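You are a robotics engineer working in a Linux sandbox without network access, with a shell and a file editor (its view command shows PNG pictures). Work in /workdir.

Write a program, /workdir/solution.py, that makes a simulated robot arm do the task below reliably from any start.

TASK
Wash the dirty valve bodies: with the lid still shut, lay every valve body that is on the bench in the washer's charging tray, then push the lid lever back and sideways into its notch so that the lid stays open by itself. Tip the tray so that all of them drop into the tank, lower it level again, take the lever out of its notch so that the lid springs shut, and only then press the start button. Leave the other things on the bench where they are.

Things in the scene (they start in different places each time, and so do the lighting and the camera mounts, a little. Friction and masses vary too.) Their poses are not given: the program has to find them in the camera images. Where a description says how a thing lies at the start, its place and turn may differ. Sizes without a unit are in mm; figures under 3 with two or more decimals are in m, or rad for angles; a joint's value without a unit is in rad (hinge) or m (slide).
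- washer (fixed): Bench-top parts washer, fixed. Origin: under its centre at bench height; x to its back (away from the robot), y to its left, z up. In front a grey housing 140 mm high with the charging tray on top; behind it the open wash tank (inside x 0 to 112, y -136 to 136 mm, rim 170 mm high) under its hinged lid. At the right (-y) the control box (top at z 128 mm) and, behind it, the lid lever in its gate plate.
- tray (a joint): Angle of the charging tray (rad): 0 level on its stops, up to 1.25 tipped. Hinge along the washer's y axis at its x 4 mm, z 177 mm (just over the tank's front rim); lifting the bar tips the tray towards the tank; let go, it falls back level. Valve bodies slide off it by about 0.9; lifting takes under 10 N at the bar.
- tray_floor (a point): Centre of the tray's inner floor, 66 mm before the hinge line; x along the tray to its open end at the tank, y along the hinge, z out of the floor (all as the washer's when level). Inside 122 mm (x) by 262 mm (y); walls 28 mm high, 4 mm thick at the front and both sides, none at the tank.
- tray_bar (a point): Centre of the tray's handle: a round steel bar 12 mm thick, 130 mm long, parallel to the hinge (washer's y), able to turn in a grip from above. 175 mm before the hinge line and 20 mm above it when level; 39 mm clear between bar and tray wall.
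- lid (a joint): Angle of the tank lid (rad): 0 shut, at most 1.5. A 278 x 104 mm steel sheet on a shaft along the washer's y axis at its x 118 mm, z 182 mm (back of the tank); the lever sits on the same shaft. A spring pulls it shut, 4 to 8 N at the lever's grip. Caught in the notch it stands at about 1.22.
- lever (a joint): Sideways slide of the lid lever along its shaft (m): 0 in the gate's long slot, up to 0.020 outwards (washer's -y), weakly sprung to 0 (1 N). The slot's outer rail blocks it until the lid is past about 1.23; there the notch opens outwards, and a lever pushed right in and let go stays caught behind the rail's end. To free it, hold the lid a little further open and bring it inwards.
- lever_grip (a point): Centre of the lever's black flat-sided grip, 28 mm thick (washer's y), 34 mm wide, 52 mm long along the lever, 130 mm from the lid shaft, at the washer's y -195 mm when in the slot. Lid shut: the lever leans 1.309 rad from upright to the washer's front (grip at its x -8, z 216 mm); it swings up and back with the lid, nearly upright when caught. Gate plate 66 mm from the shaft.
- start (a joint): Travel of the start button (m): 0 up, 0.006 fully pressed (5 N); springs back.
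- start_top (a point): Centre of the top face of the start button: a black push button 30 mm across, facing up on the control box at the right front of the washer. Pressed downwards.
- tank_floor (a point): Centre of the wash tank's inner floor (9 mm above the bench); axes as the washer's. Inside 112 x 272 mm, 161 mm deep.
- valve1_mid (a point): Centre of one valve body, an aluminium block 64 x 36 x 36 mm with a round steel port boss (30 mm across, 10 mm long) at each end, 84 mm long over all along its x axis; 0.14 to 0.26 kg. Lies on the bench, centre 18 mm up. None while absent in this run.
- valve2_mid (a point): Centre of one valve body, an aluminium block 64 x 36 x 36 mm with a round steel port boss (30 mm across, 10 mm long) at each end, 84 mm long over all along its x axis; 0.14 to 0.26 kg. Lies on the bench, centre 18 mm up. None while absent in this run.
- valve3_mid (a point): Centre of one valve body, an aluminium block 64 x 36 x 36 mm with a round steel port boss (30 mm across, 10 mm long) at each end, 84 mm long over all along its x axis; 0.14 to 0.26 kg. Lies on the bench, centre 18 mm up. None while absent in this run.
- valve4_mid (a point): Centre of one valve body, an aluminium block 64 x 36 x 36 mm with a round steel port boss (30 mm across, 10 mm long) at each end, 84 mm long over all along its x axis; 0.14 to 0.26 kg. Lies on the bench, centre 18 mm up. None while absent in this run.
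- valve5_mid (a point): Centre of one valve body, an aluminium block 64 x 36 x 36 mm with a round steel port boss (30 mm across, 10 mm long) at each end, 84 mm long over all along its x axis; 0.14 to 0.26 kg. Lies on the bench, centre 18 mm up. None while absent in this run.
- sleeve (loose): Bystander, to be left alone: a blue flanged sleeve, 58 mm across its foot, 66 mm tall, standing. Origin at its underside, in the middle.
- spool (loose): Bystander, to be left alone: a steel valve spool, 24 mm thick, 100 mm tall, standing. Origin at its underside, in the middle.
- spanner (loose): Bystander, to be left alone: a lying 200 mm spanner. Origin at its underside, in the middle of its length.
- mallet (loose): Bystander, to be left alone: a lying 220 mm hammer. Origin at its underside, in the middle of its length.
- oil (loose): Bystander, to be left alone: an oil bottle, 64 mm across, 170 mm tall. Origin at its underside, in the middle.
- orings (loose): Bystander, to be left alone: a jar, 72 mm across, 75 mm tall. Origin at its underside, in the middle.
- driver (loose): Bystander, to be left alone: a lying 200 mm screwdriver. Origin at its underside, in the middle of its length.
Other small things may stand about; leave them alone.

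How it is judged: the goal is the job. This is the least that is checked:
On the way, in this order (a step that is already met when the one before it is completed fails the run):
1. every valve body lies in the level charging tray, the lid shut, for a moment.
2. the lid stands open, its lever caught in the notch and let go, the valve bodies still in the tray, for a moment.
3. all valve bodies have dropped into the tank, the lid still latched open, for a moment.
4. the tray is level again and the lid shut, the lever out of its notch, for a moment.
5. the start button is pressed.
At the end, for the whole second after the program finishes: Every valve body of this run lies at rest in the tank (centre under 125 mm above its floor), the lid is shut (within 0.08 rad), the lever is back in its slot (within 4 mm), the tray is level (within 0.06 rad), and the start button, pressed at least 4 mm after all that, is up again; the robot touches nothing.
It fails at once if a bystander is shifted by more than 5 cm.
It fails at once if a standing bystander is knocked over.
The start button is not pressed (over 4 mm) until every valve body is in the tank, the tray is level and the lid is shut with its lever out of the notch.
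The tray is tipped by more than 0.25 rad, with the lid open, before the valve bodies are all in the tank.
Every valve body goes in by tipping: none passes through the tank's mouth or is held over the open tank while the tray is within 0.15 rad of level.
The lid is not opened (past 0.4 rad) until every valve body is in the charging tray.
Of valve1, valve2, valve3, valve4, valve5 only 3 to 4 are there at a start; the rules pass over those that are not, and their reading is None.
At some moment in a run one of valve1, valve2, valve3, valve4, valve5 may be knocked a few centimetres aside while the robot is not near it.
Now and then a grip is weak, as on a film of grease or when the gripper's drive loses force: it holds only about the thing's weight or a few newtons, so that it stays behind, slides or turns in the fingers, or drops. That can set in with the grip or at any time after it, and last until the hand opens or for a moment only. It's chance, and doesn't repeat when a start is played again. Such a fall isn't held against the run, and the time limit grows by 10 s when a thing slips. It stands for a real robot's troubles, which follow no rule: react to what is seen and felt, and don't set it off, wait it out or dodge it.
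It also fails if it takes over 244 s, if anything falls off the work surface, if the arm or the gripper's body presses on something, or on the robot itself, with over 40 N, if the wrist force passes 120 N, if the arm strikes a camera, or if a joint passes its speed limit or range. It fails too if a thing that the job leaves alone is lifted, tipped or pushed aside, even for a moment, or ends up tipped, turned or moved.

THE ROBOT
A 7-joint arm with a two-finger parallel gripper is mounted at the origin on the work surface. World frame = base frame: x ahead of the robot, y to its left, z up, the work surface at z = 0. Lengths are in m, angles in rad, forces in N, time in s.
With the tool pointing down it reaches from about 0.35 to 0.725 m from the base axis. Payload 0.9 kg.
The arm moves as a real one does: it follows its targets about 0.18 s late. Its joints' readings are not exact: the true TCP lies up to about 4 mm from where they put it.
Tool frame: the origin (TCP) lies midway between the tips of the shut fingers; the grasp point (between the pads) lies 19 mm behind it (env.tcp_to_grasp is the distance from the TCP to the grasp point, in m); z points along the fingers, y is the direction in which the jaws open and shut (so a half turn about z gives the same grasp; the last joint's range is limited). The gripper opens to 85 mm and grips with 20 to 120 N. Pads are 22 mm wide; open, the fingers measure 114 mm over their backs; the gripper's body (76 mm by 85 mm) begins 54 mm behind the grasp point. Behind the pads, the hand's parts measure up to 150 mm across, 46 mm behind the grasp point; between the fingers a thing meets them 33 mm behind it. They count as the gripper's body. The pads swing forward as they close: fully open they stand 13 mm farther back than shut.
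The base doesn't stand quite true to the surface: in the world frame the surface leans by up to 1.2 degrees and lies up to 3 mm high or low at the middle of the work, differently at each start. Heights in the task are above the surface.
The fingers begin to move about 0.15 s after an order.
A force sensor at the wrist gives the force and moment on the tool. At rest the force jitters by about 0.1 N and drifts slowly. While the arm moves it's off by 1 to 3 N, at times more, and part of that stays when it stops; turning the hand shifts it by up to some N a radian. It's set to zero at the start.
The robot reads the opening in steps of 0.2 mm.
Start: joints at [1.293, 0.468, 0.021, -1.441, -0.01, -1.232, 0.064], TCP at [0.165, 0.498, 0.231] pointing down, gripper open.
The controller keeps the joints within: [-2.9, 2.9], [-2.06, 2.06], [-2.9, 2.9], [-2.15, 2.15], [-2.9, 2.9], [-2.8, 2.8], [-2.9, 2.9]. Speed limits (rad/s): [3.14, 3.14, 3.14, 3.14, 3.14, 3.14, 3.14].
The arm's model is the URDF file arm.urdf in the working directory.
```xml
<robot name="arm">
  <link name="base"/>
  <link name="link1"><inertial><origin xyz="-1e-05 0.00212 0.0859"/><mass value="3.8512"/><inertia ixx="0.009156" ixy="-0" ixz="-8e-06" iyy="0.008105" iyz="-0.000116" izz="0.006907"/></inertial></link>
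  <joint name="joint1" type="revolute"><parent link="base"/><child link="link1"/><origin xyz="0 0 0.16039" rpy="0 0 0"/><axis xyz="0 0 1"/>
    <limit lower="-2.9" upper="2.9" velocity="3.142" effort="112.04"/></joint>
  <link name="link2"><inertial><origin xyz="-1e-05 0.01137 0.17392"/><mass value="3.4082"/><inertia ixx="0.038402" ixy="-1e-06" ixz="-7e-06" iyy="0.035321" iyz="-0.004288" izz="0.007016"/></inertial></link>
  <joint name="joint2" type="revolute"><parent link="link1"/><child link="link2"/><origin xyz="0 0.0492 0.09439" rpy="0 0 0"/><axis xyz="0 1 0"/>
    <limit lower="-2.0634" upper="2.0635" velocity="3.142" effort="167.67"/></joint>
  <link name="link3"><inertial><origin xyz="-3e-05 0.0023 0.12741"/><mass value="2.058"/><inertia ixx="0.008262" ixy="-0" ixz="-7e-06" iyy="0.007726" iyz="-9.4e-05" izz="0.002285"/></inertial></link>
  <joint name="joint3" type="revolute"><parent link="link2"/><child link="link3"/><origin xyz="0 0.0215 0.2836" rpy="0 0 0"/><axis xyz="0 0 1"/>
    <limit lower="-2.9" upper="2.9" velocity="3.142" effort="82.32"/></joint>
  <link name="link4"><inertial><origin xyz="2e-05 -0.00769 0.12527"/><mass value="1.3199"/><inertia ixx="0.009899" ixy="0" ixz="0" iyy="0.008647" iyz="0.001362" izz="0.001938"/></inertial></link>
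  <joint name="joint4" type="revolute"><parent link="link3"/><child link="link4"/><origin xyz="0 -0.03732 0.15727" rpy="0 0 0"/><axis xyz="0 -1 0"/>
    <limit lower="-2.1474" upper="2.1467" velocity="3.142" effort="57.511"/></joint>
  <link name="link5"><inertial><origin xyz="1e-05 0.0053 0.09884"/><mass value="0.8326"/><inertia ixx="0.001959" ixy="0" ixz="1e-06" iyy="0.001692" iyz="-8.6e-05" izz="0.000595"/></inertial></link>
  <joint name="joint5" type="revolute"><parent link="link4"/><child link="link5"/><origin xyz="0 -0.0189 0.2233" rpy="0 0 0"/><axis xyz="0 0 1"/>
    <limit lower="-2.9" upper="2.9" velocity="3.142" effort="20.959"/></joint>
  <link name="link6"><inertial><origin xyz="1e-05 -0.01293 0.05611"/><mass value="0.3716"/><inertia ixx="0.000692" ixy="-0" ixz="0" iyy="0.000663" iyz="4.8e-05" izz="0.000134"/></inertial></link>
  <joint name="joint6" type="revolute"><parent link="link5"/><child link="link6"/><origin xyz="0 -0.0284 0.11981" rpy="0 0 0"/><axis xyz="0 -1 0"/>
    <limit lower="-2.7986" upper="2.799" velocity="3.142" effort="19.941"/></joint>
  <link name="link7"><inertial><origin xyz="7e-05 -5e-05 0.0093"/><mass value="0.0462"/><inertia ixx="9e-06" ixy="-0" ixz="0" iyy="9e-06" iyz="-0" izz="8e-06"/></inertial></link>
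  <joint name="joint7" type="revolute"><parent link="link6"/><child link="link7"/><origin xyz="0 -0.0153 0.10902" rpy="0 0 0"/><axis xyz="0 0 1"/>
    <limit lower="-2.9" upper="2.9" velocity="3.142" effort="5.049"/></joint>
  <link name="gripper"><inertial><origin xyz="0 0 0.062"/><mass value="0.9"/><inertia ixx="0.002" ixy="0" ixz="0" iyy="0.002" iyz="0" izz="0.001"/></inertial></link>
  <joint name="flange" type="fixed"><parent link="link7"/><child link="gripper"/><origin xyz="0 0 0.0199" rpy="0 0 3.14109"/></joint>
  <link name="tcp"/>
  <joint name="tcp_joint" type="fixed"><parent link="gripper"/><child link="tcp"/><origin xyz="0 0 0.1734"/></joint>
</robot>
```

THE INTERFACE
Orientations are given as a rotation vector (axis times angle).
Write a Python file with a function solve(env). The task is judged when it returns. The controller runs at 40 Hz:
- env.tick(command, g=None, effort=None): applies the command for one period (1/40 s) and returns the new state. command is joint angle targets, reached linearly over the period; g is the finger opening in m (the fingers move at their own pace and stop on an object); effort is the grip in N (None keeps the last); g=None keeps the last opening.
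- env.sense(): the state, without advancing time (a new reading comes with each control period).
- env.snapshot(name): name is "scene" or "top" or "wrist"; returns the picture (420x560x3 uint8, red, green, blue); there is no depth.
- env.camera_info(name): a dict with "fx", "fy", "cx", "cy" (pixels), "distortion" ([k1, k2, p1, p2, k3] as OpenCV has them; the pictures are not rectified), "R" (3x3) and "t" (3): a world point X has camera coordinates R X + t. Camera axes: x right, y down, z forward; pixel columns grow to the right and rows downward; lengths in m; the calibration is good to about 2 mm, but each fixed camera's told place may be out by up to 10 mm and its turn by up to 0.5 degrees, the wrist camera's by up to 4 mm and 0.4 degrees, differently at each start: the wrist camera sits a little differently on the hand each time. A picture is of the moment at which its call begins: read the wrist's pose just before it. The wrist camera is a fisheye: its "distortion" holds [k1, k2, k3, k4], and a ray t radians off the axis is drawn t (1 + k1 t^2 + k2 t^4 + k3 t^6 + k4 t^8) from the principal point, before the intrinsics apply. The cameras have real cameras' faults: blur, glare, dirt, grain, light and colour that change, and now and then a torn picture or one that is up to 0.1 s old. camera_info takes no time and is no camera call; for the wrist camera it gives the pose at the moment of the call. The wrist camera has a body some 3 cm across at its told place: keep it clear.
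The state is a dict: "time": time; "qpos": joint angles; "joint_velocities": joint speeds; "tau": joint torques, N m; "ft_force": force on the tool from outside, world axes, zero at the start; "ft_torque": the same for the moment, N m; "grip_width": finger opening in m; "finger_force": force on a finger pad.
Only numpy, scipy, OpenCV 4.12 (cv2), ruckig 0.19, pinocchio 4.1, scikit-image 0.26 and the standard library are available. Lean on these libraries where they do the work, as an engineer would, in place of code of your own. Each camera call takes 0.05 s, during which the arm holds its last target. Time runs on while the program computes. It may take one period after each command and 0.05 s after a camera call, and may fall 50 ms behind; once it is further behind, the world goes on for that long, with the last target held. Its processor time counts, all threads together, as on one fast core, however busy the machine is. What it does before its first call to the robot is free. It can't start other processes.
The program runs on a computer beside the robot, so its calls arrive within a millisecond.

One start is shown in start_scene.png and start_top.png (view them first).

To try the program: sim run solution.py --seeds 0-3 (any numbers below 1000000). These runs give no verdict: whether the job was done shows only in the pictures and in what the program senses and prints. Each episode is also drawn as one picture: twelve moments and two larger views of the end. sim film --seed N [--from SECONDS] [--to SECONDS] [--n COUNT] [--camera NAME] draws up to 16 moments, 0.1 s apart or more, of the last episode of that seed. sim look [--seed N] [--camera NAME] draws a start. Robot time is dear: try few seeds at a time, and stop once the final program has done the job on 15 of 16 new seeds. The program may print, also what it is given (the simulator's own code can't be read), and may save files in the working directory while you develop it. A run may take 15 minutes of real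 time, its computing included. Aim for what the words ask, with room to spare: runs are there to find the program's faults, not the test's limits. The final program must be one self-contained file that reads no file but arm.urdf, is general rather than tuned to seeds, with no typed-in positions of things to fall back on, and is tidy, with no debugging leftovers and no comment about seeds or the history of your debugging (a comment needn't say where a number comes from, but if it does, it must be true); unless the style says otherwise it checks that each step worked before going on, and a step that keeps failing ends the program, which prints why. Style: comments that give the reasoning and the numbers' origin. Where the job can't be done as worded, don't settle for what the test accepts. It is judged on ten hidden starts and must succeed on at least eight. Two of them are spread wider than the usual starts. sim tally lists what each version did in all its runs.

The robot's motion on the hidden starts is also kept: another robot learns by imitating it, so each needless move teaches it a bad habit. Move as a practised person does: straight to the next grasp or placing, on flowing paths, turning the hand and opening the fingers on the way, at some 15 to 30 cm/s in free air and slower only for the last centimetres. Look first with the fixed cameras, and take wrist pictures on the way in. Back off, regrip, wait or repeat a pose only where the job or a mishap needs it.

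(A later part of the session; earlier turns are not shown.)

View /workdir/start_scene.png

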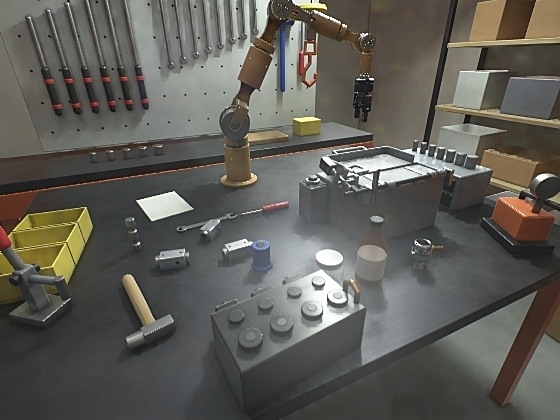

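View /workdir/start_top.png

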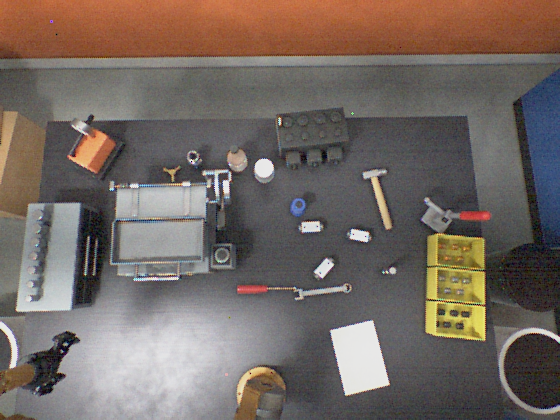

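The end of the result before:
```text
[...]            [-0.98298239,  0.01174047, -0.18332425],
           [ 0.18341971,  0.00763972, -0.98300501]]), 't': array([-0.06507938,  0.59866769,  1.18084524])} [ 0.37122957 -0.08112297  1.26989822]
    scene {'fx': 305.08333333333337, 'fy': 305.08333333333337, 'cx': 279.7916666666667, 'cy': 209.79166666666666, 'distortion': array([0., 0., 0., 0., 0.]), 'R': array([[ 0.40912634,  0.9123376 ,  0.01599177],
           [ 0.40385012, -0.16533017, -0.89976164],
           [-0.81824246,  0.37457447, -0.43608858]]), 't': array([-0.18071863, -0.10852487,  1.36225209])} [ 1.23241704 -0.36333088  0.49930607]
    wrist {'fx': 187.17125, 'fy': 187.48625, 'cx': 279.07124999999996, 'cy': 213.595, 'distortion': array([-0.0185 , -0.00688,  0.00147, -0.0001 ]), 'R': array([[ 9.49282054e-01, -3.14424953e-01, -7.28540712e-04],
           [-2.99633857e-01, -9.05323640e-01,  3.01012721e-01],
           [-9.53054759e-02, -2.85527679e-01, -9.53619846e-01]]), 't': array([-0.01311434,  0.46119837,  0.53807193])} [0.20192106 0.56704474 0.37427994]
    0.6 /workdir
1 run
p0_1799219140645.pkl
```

```bash
cd /workdir; cat > dev/k.py <<'E'
import numpy as np, pinocchio as pin, pickle, glob, cv2
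np.set_printoptions(precision=4,suppress=True)
m=pin.buildModelFromUrdf('arm.urdf'); d=m.createData(); f=m.getFrameId('tcp')
o=pickle.load(open(glob.glob('data/p0*')[0],'rb'))
pin.framesForwardKinematics(m,d,o['s']['qpos']); T=d.oMf[f]; print(T)
ci=o['wrist'][0]; C=-ci['R'].T@ci['t']
print(T.rotation.T@(C-T.translation)); print(T.rotation.T@ci['R'].T)
ci=o['top'][0]; C=-ci['R'].T@ci['t']
def bp(u,v,z):
    r=ci['R'].T@np.array([(u-ci['cx'])/ci['fx'],(v-ci['cy'])/ci['fy'],1]); return C+r*(z-C[2])/r[2]
print(bp(152,279,.197),bp(218,264,.134),bp(155,242,.17),bp(290,203,.036),bp(256,249,.036),bp(326,276,.036))
im=np.mean(o['top'][1],0).astype(np.uint8)[...,::-1]
cv2.imwrite('pics/a.png',cv2.resize(im[140:310,90:370],None,fx=5,fy=5,interpolation=cv2.INTER_CUBIC))
im=np.mean(o['scene'][1],0).astype(np.uint8)[...,::-1]
cv2.imwrite('pics/b.png',cv2.resize(im[130:300,180:460],None,fx=5,fy=5,interpolation=cv2.INTER_CUBIC))
E
python dev/k.py
```

View /workdir/pics/a.png

View /workdir/pics/b.png

```text
  R =
    0.314308     0.949321 -0.000519563
     0.94932    -0.314309  -0.00131215
 -0.00140895 -8.08126e-05    -0.999999
  p = 0.164868 0.498106 0.230705

[ 0.0769  0.0135 -0.1437]
[[-0.0001 -0.954  -0.2997]
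 [ 1.      0.0001 -0.0007]
 [ 0.0006 -0.2997  0.954 ]]
[0.3688 0.3027 0.197 ] [0.4126 0.1213 0.134 ] [0.4799 0.3093 0.17  ] [ 0.6241 -0.1084  0.036 ] [0.4654 0.01   0.036 ] [ 0.3725 -0.2254  0.036 ]
```

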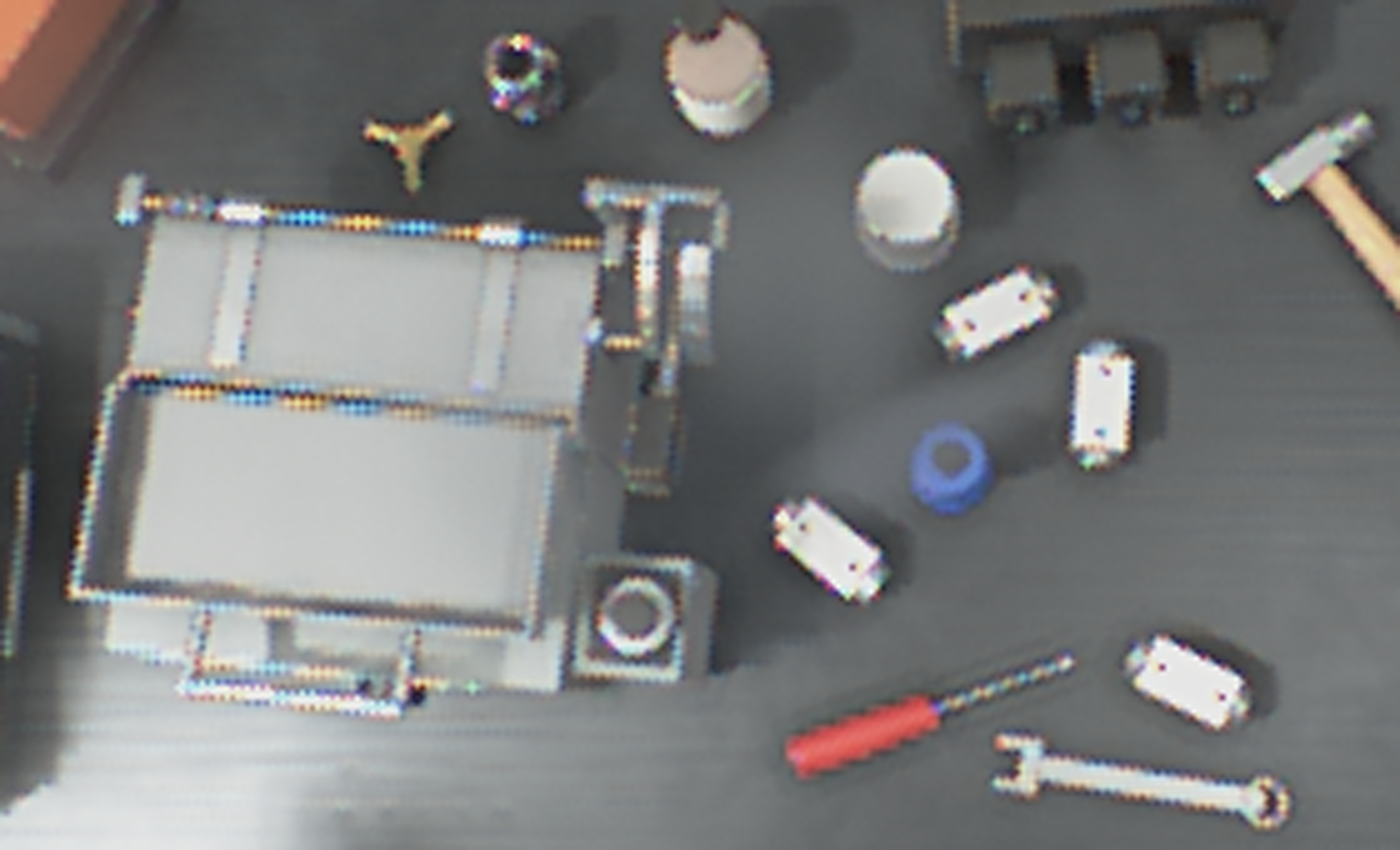

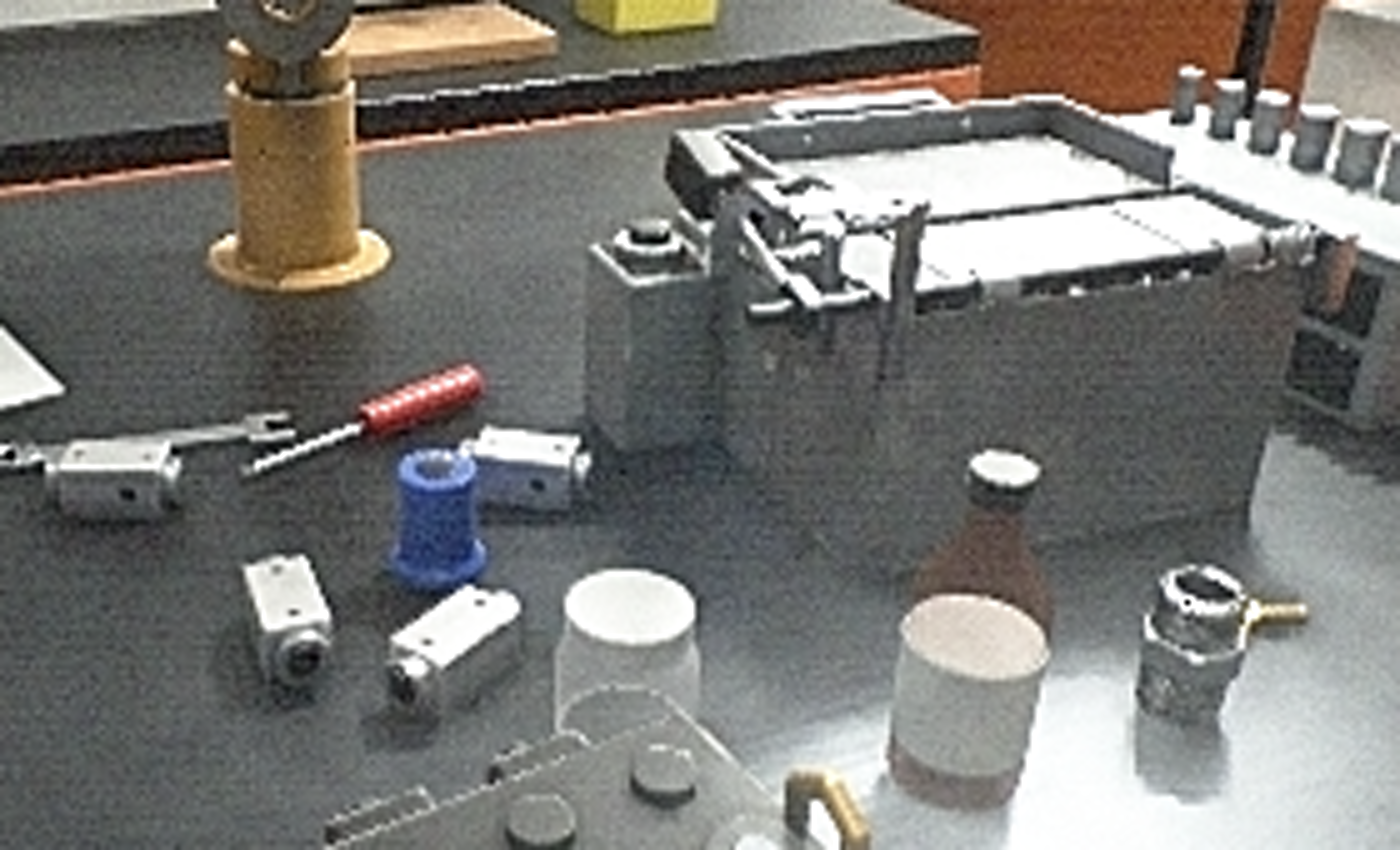

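```bash
cd /workdir; cat > dev/base.py <<'E'
import numpy as np, pinocchio as pin, pickle, time
from scipy.spatial.transform import Rotation as Ro
m=pin.buildModelFromUrdf('arm.urdf'); d=m.createData(); F=m.getFrameId('tcp')
def fk(q):
    pin.framesForwardKinematics(m,d,np.asarray(q)); T=d.oMf[F]; return T.translation.copy(),T.rotation.copy()
def ik(p,R,q):
    q=np.array(q,float)
    for i in range(200):
        a,B=fk(q); e=np.r_[p-a,pin.log3(R@B.T)]
        J=pin.computeFrameJacobian(m,d,q,F,pin.LOCAL_WORLD_ALIGNED)
        Ji=J.T@np.linalg.inv(J@J.T+1e-4*np.eye(6)); n=np.zeros(7); n[2]=-0.2*q[2]
        dq=Ji@e+n-Ji@J@n; q+=dq*min(1,0.2/np.abs(dq).max()); q=np.clip(q,m.lowerPositionLimit+.03,m.upperPositionLimit-.03)
    a,B=fk(q)
    return q,np.linalg.norm(a-p)
def down(yaw,tilt=0):
    return Ro.from_euler('z',yaw).as_matrix()@Ro.from_euler('y',-tilt).as_matrix()@np.diag([1.,-1,-1])
E
cat > dev/mk1.py <<'E'
import sys; sys.path.insert(0,'dev')
from base import *
q=np.array([1.293, 0.468, 0.021, -1.441, -0.01, -1.232, 0.064])
P=[((.22,.42,.30),.9,.2),((.28,.33,.30),0.3,.2),((.38,.30,.30),0,0),((.46,.29,.29),0,0),((.46,.29,.29),1.57,0),((.45,.15,.29),0.5,0),((.45,.08,.28),0,0),((.55,.08,.30),0,0),((.56,.0,.27),1.57,0.3),((.56,-.03,.17),1.57,0.6),((.42,-.02,.2),1.2,0.5),((.42,-.08,.28),0,0),((.45,-.2,.25),0,0),((.4654,.01,.15),.7,0),((.4654,.01,.08),.7,0),((.4654,.01,.2),.7,0)]
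Q=[]
for p,y,t in P:
    q,e=ik(np.array(p),down(y,t),q); print(np.round(q,2),round(e,4)); Q.append(q.tolist())
open('dev/probe1.py','w').write(f'''
import numpy as np,pickle
Q={Q}
def solve(env):
    q=env.sense()['qpos']; out=[]; log=[]
    fixed={{c:(env.camera_info(c),[env.snapshot(c) for _ in range(4)]) for c in ['top','scene']}}
    def shot(): out.append((env.sense(),env.camera_info('wrist'),[env.snapshot('wrist') for _ in range(3)]))
    shot()
    for k,qq in enumerate(Q):
        qq=np.array(qq); n=int(max(30,np.abs(qq-q).max()*45))
        for i in range(n+16):
            s=min(1,(i+1)/n); s=s**3*(10-15*s+6*s*s); c=q+(qq-q)*s
            log.append((c,env.tick(c,g=0.085 if k<13 else 0.06)))
        q=qq; shot()
    for g in [0.036,0.0,0.085]:
        for i in range(40): log.append((q,env.tick(q,g=g)))
        shot()
    pickle.dump((fixed,out,log),open('data/survey0.pkl','wb'))
''')
E
python dev/mk1.py
```

```text
[ 1.19  0.19 -0.   -1.66 -0.06 -1.1   0.31] 0.0
[ 1.03  0.12 -0.   -1.75 -0.15 -1.12  0.78] 0.0
[ 0.73  0.34 -0.   -1.43  0.   -1.37  0.73] 0.0
[ 0.62  0.48  0.   -1.25 -0.   -1.41  0.62] 0.0
[ 0.62  0.48  0.   -1.25 -0.   -1.41 -0.95] 0.0
[ 0.38  0.32 -0.   -1.48  0.   -1.33 -0.12] 0.0
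[ 0.24  0.29 -0.   -1.56  0.   -1.29  0.24] 0.0
[ 0.2   0.51  0.   -1.17 -0.   -1.46  0.2 ] 0.0
[-0.11  0.55  0.   -1.19  0.3  -1.44 -1.73] 0.0
[-0.31  0.73  0.   -1.28  0.58 -1.38 -2.06] 0.0
[-0.34  0.29 -0.   -1.87  0.59 -1.05 -1.86] 0.0
[-0.12  0.23 -0.   -1.65  0.   -1.27 -0.12] 0.0
[-0.36  0.39 -0.   -1.51  0.   -1.24 -0.36] 0.0
[ 0.08  0.44  0.   -1.76 -0.   -0.94 -0.62] 0.0
[ 0.08  0.55 -0.   -1.84  0.   -0.76 -0.62] 0.0
[ 0.08  0.38  0.   -1.69 -0.   -1.08 -0.62] 0.0
```

```bash
cd /workdir; sim run dev/probe1.py --seeds 0; python -c "
import pickle,cv2,numpy as np
f,o,l=pickle.load(open('data/survey0.pkl','rb'))
ims=[np.median(x[2],0).astype(np.uint8)[...,::-1] for x in o]
cv2.imwrite('pics/a.png',np.vstack([np.hstack(ims[i*3:i*3+3]) for i in range(3)]))
ims.append(ims[-1])
cv2.imwrite('pics/b.png',np.vstack([np.hstack(ims[i*3:i*3+3]) for i in range(3,7)]))
"
```

View /workdir/pics/a.png

View /workdir/pics/b.png

```text
seed 0: ran (29.94 s, 0.07 s of it while the program computed)
  peaks (forces smoothed over 0.04 s; joint_speed as a share of its limit): {'wrist_N': 1.79, 'joint_speed': 0.5}
seed 0 drawn, picture: /workdir/pics/film_2_0.png
1 run
```

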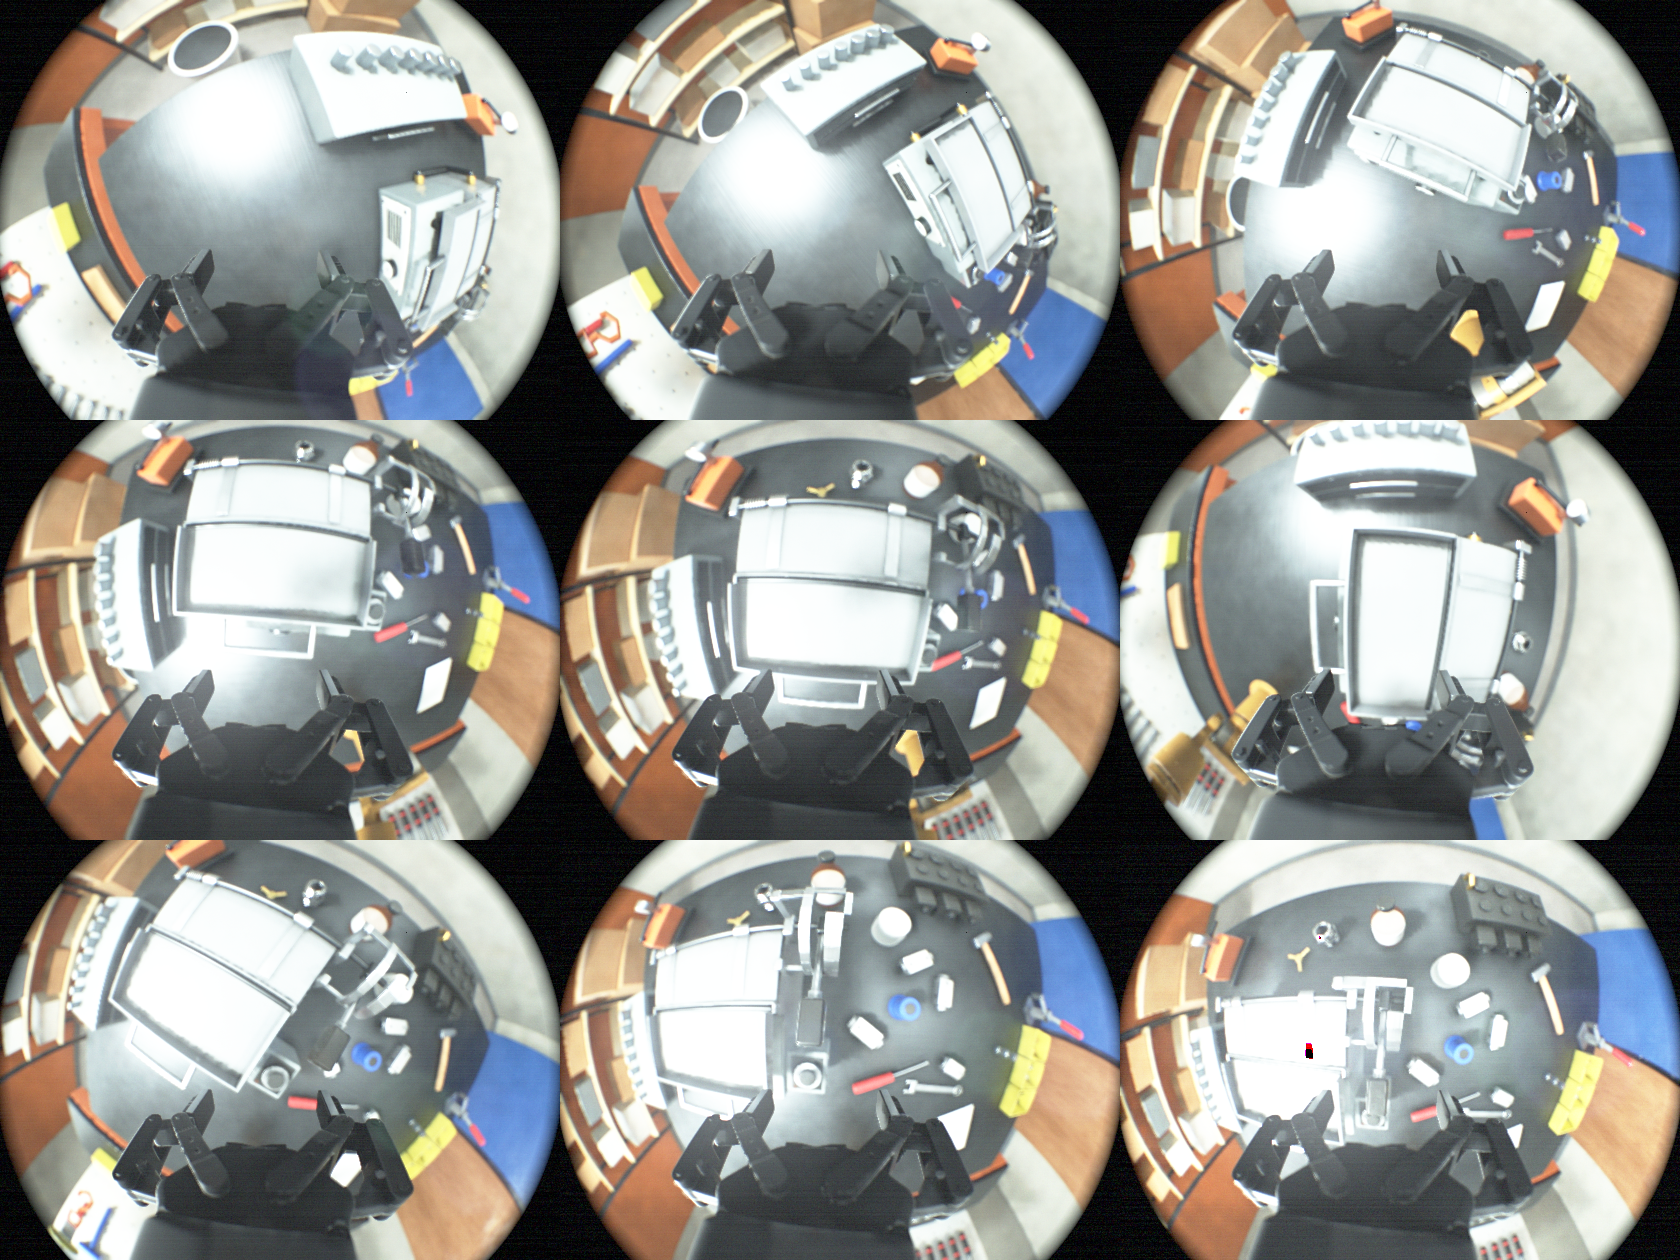

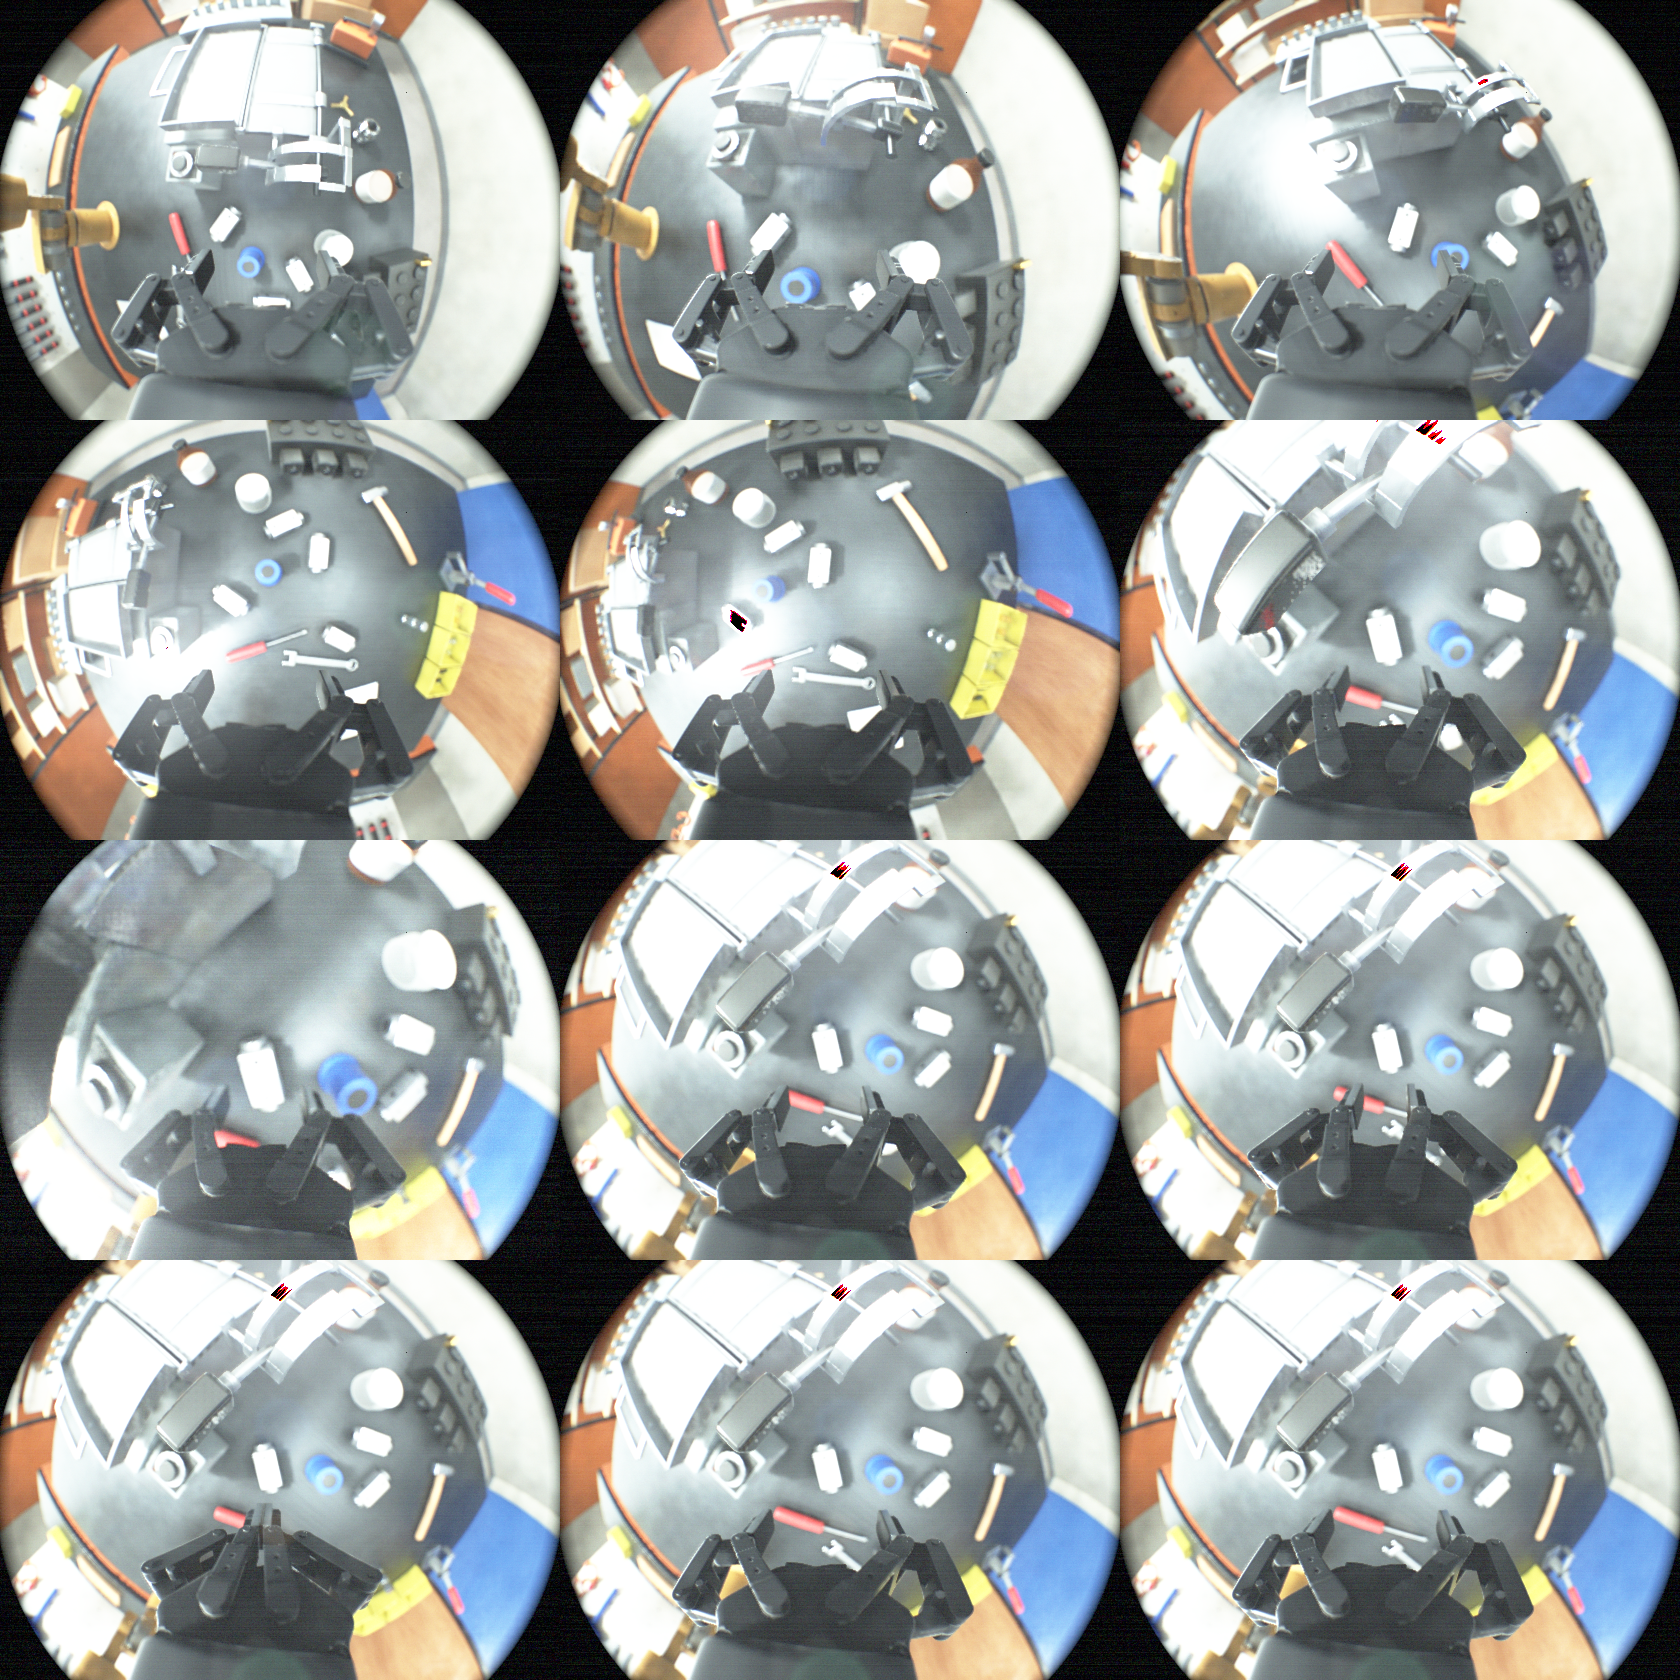

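```bash
cd /workdir; cat > dev/vis.py <<'E'
import numpy as np, cv2, pickle
from scipy.spatial.transform import Rotation as Ro
np.set_printoptions(precision=4,suppress=True,linewidth=160)
def proj(ci,X,fish):
    c=X@np.array(ci['R']).T+ci['t']
    if fish:
        r=np.hypot(c[...,0],c[...,1])+1e-9; t=np.arctan2(r,c[...,2]); k=ci['distortion']; t2=t*t
        s=t*(1+t2*(k[0]+t2*(k[1]+t2*(k[2]+t2*k[3]))))/r
    else: s=1/c[...,2]
    return np.stack([ci['fx']*c[...,0]*s+ci['cx'],ci['fy']*c[...,1]*s+ci['cy']],-1)
def ray(ci,uv):
    a=np.array([(uv[0]-ci['cx'])/ci['fx'],(uv[1]-ci['cy'])/ci['fy']]); rd=np.hypot(*a); t=rd;k=ci['distortion']
    for _ in range(20): t2=t*t; t=rd/(1+t2*(k[0]+t2*(k[1]+t2*(k[2]+t2*k[3]))))
    return -ci['R'].T@ci['t'], ci['R'].T@np.r_[a/rd*np.sin(t),np.cos(t)]
E
cat > dev/z.py <<'E'
import sys; sys.path.insert(0,'dev')
from vis import *
f,o,l=pickle.load(open('data/survey0.pkl','rb'))
def crop(i,x0,y0,w=280,h=210,k=3):
    im=np.median(o[i][2],0)[...,::-1]; im=(255*(im/255)**2.0).astype(np.uint8)
    c=cv2.resize(im[y0:y0+h,x0:x0+w],None,fx=k,fy=k,interpolation=cv2.INTER_CUBIC)
    cv2.putText(c,f'{i} {x0},{y0}',(5,20),0,.7,(0,0,255),2); return c
cv2.imwrite('pics/a.png',np.vstack([np.hstack([crop(3,160,30),crop(5,160,90)]),np.hstack([crop(7,80,40),crop(9,130,10)]),np.hstack([crop(10,120,0),crop(1,280,80)])]))
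# lag
c=np.array([x[0] for x in l]); q=np.array([x[1]['qpos'] for x in l]); F=np.array([x[1]['ft_force'] for x in l])
for lag in range(4,10): print(lag,np.abs(c[:-lag]-q[lag:]).mean())
print(np.array([x[0]['ft_force'] for x in o]))
print([round(x[1]['grip_width'],4) for x in l[-120:]])
print((q-c)[-1])
E
python dev/z.py
```

View /workdir/pics/a.png

```text
4 0.008487899390916005
5 0.00570637098255385
6 0.003310200430018808
7 0.0027192450902025524
8 0.004419855836104458
9 0.006819337136135125
[[-0.1377 -0.0528  0.2592]
 [ 1.1013 -0.194   0.496 ]
 [ 2.3239 -2.1914  0.7386]
 [ 2.7832 -2.766   0.0907]
 [ 2.4673 -2.9762 -0.0764]
 [-1.0579  0.4602 -0.1244]
 [ 2.2341 -1.0806  0.1838]
 [ 2.7583 -2.6998  0.2954]
 [ 2.9847 -3.0993 -0.2419]
 [-1.153  -0.0055  0.8772]
 [-1.3296  0.1986  1.8898]
 [ 0.1717 -0.2121  1.5874]
 [ 2.7212 -2.6069  0.107 ]
 [ 2.8763 -2.7955 -0.0887]
 [ 1.7316 -0.2099  0.1344]
 [ 1.1721 -0.9028  0.192 ]
 [ 1.5158 -0.8757 -0.2062]
 [ 1.6272 -0.7539 -0.1188]
 [ 1.6221 -0.7946 -0.0365]
 [ 1.5373 -0.7922 -0.0754]]
[0.06, 0.06, 0.06, 0.06, 0.06, 0.06, 0.0575, 0.0542, 0.0506, 0.0469, 0.043, 0.0394, 0.0367, 0.0361, 0.0361, 0.0361, 0.0361, 0.0361, 0.0361, 0.0361, 0.0361, 0.0361, 0.0361, 0.0361, 0.0361, 0.0361, 0.0361, 0.0361, 0.0361, 0.0361, 0.0361, 0.0361, 0.0361, 0.0361, 0.0361, 0.0361, 0.0361, 0.0361, 0.0361, 0.0361, 0.0361, 0.0361, 0.0361, 0.0361, 0.0361, 0.0361, 0.0336, 0.0301, 0.0264, 0.0228, 0.0189, 0.0152, 0.0114, 0.0077, 0.0039, 0.0008, 0.0002, 0.0, 0.0, 0.0, 0.0, 0.0, 0.0, 0.0, 0.0, 0.0, 0.0, 0.0, 0.0, 0.0, 0.0, 0.0, 0.0, 0.0, 0.0, 0.0, 0.0, 0.0, 0.0, 0.0, 0.0, 0.0, 0.0, 0.0, 0.0, 0.0, 0.0025, 0.006, 0.0097, 0.0133, 0.017, 0.0208, 0.0245, 0.0284, 0.032, 0.0357, 0.0396, 0.0432, 0.0469, 0.0508, 0.0544, 0.0581, 0.0618, 0.0652, 0.0689, 0.0724, 0.0757, 0.0789, 0.0822, 0.0845, 0.0849, 0.0849, 0.0849, 0.0849, 0.0849, 0.0849, 0.0849, 0.0849, 0.0849, 0.0849]
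[ 0.0003  0.      0.0001 -0.      0.0001  0.     -0.    ]
```

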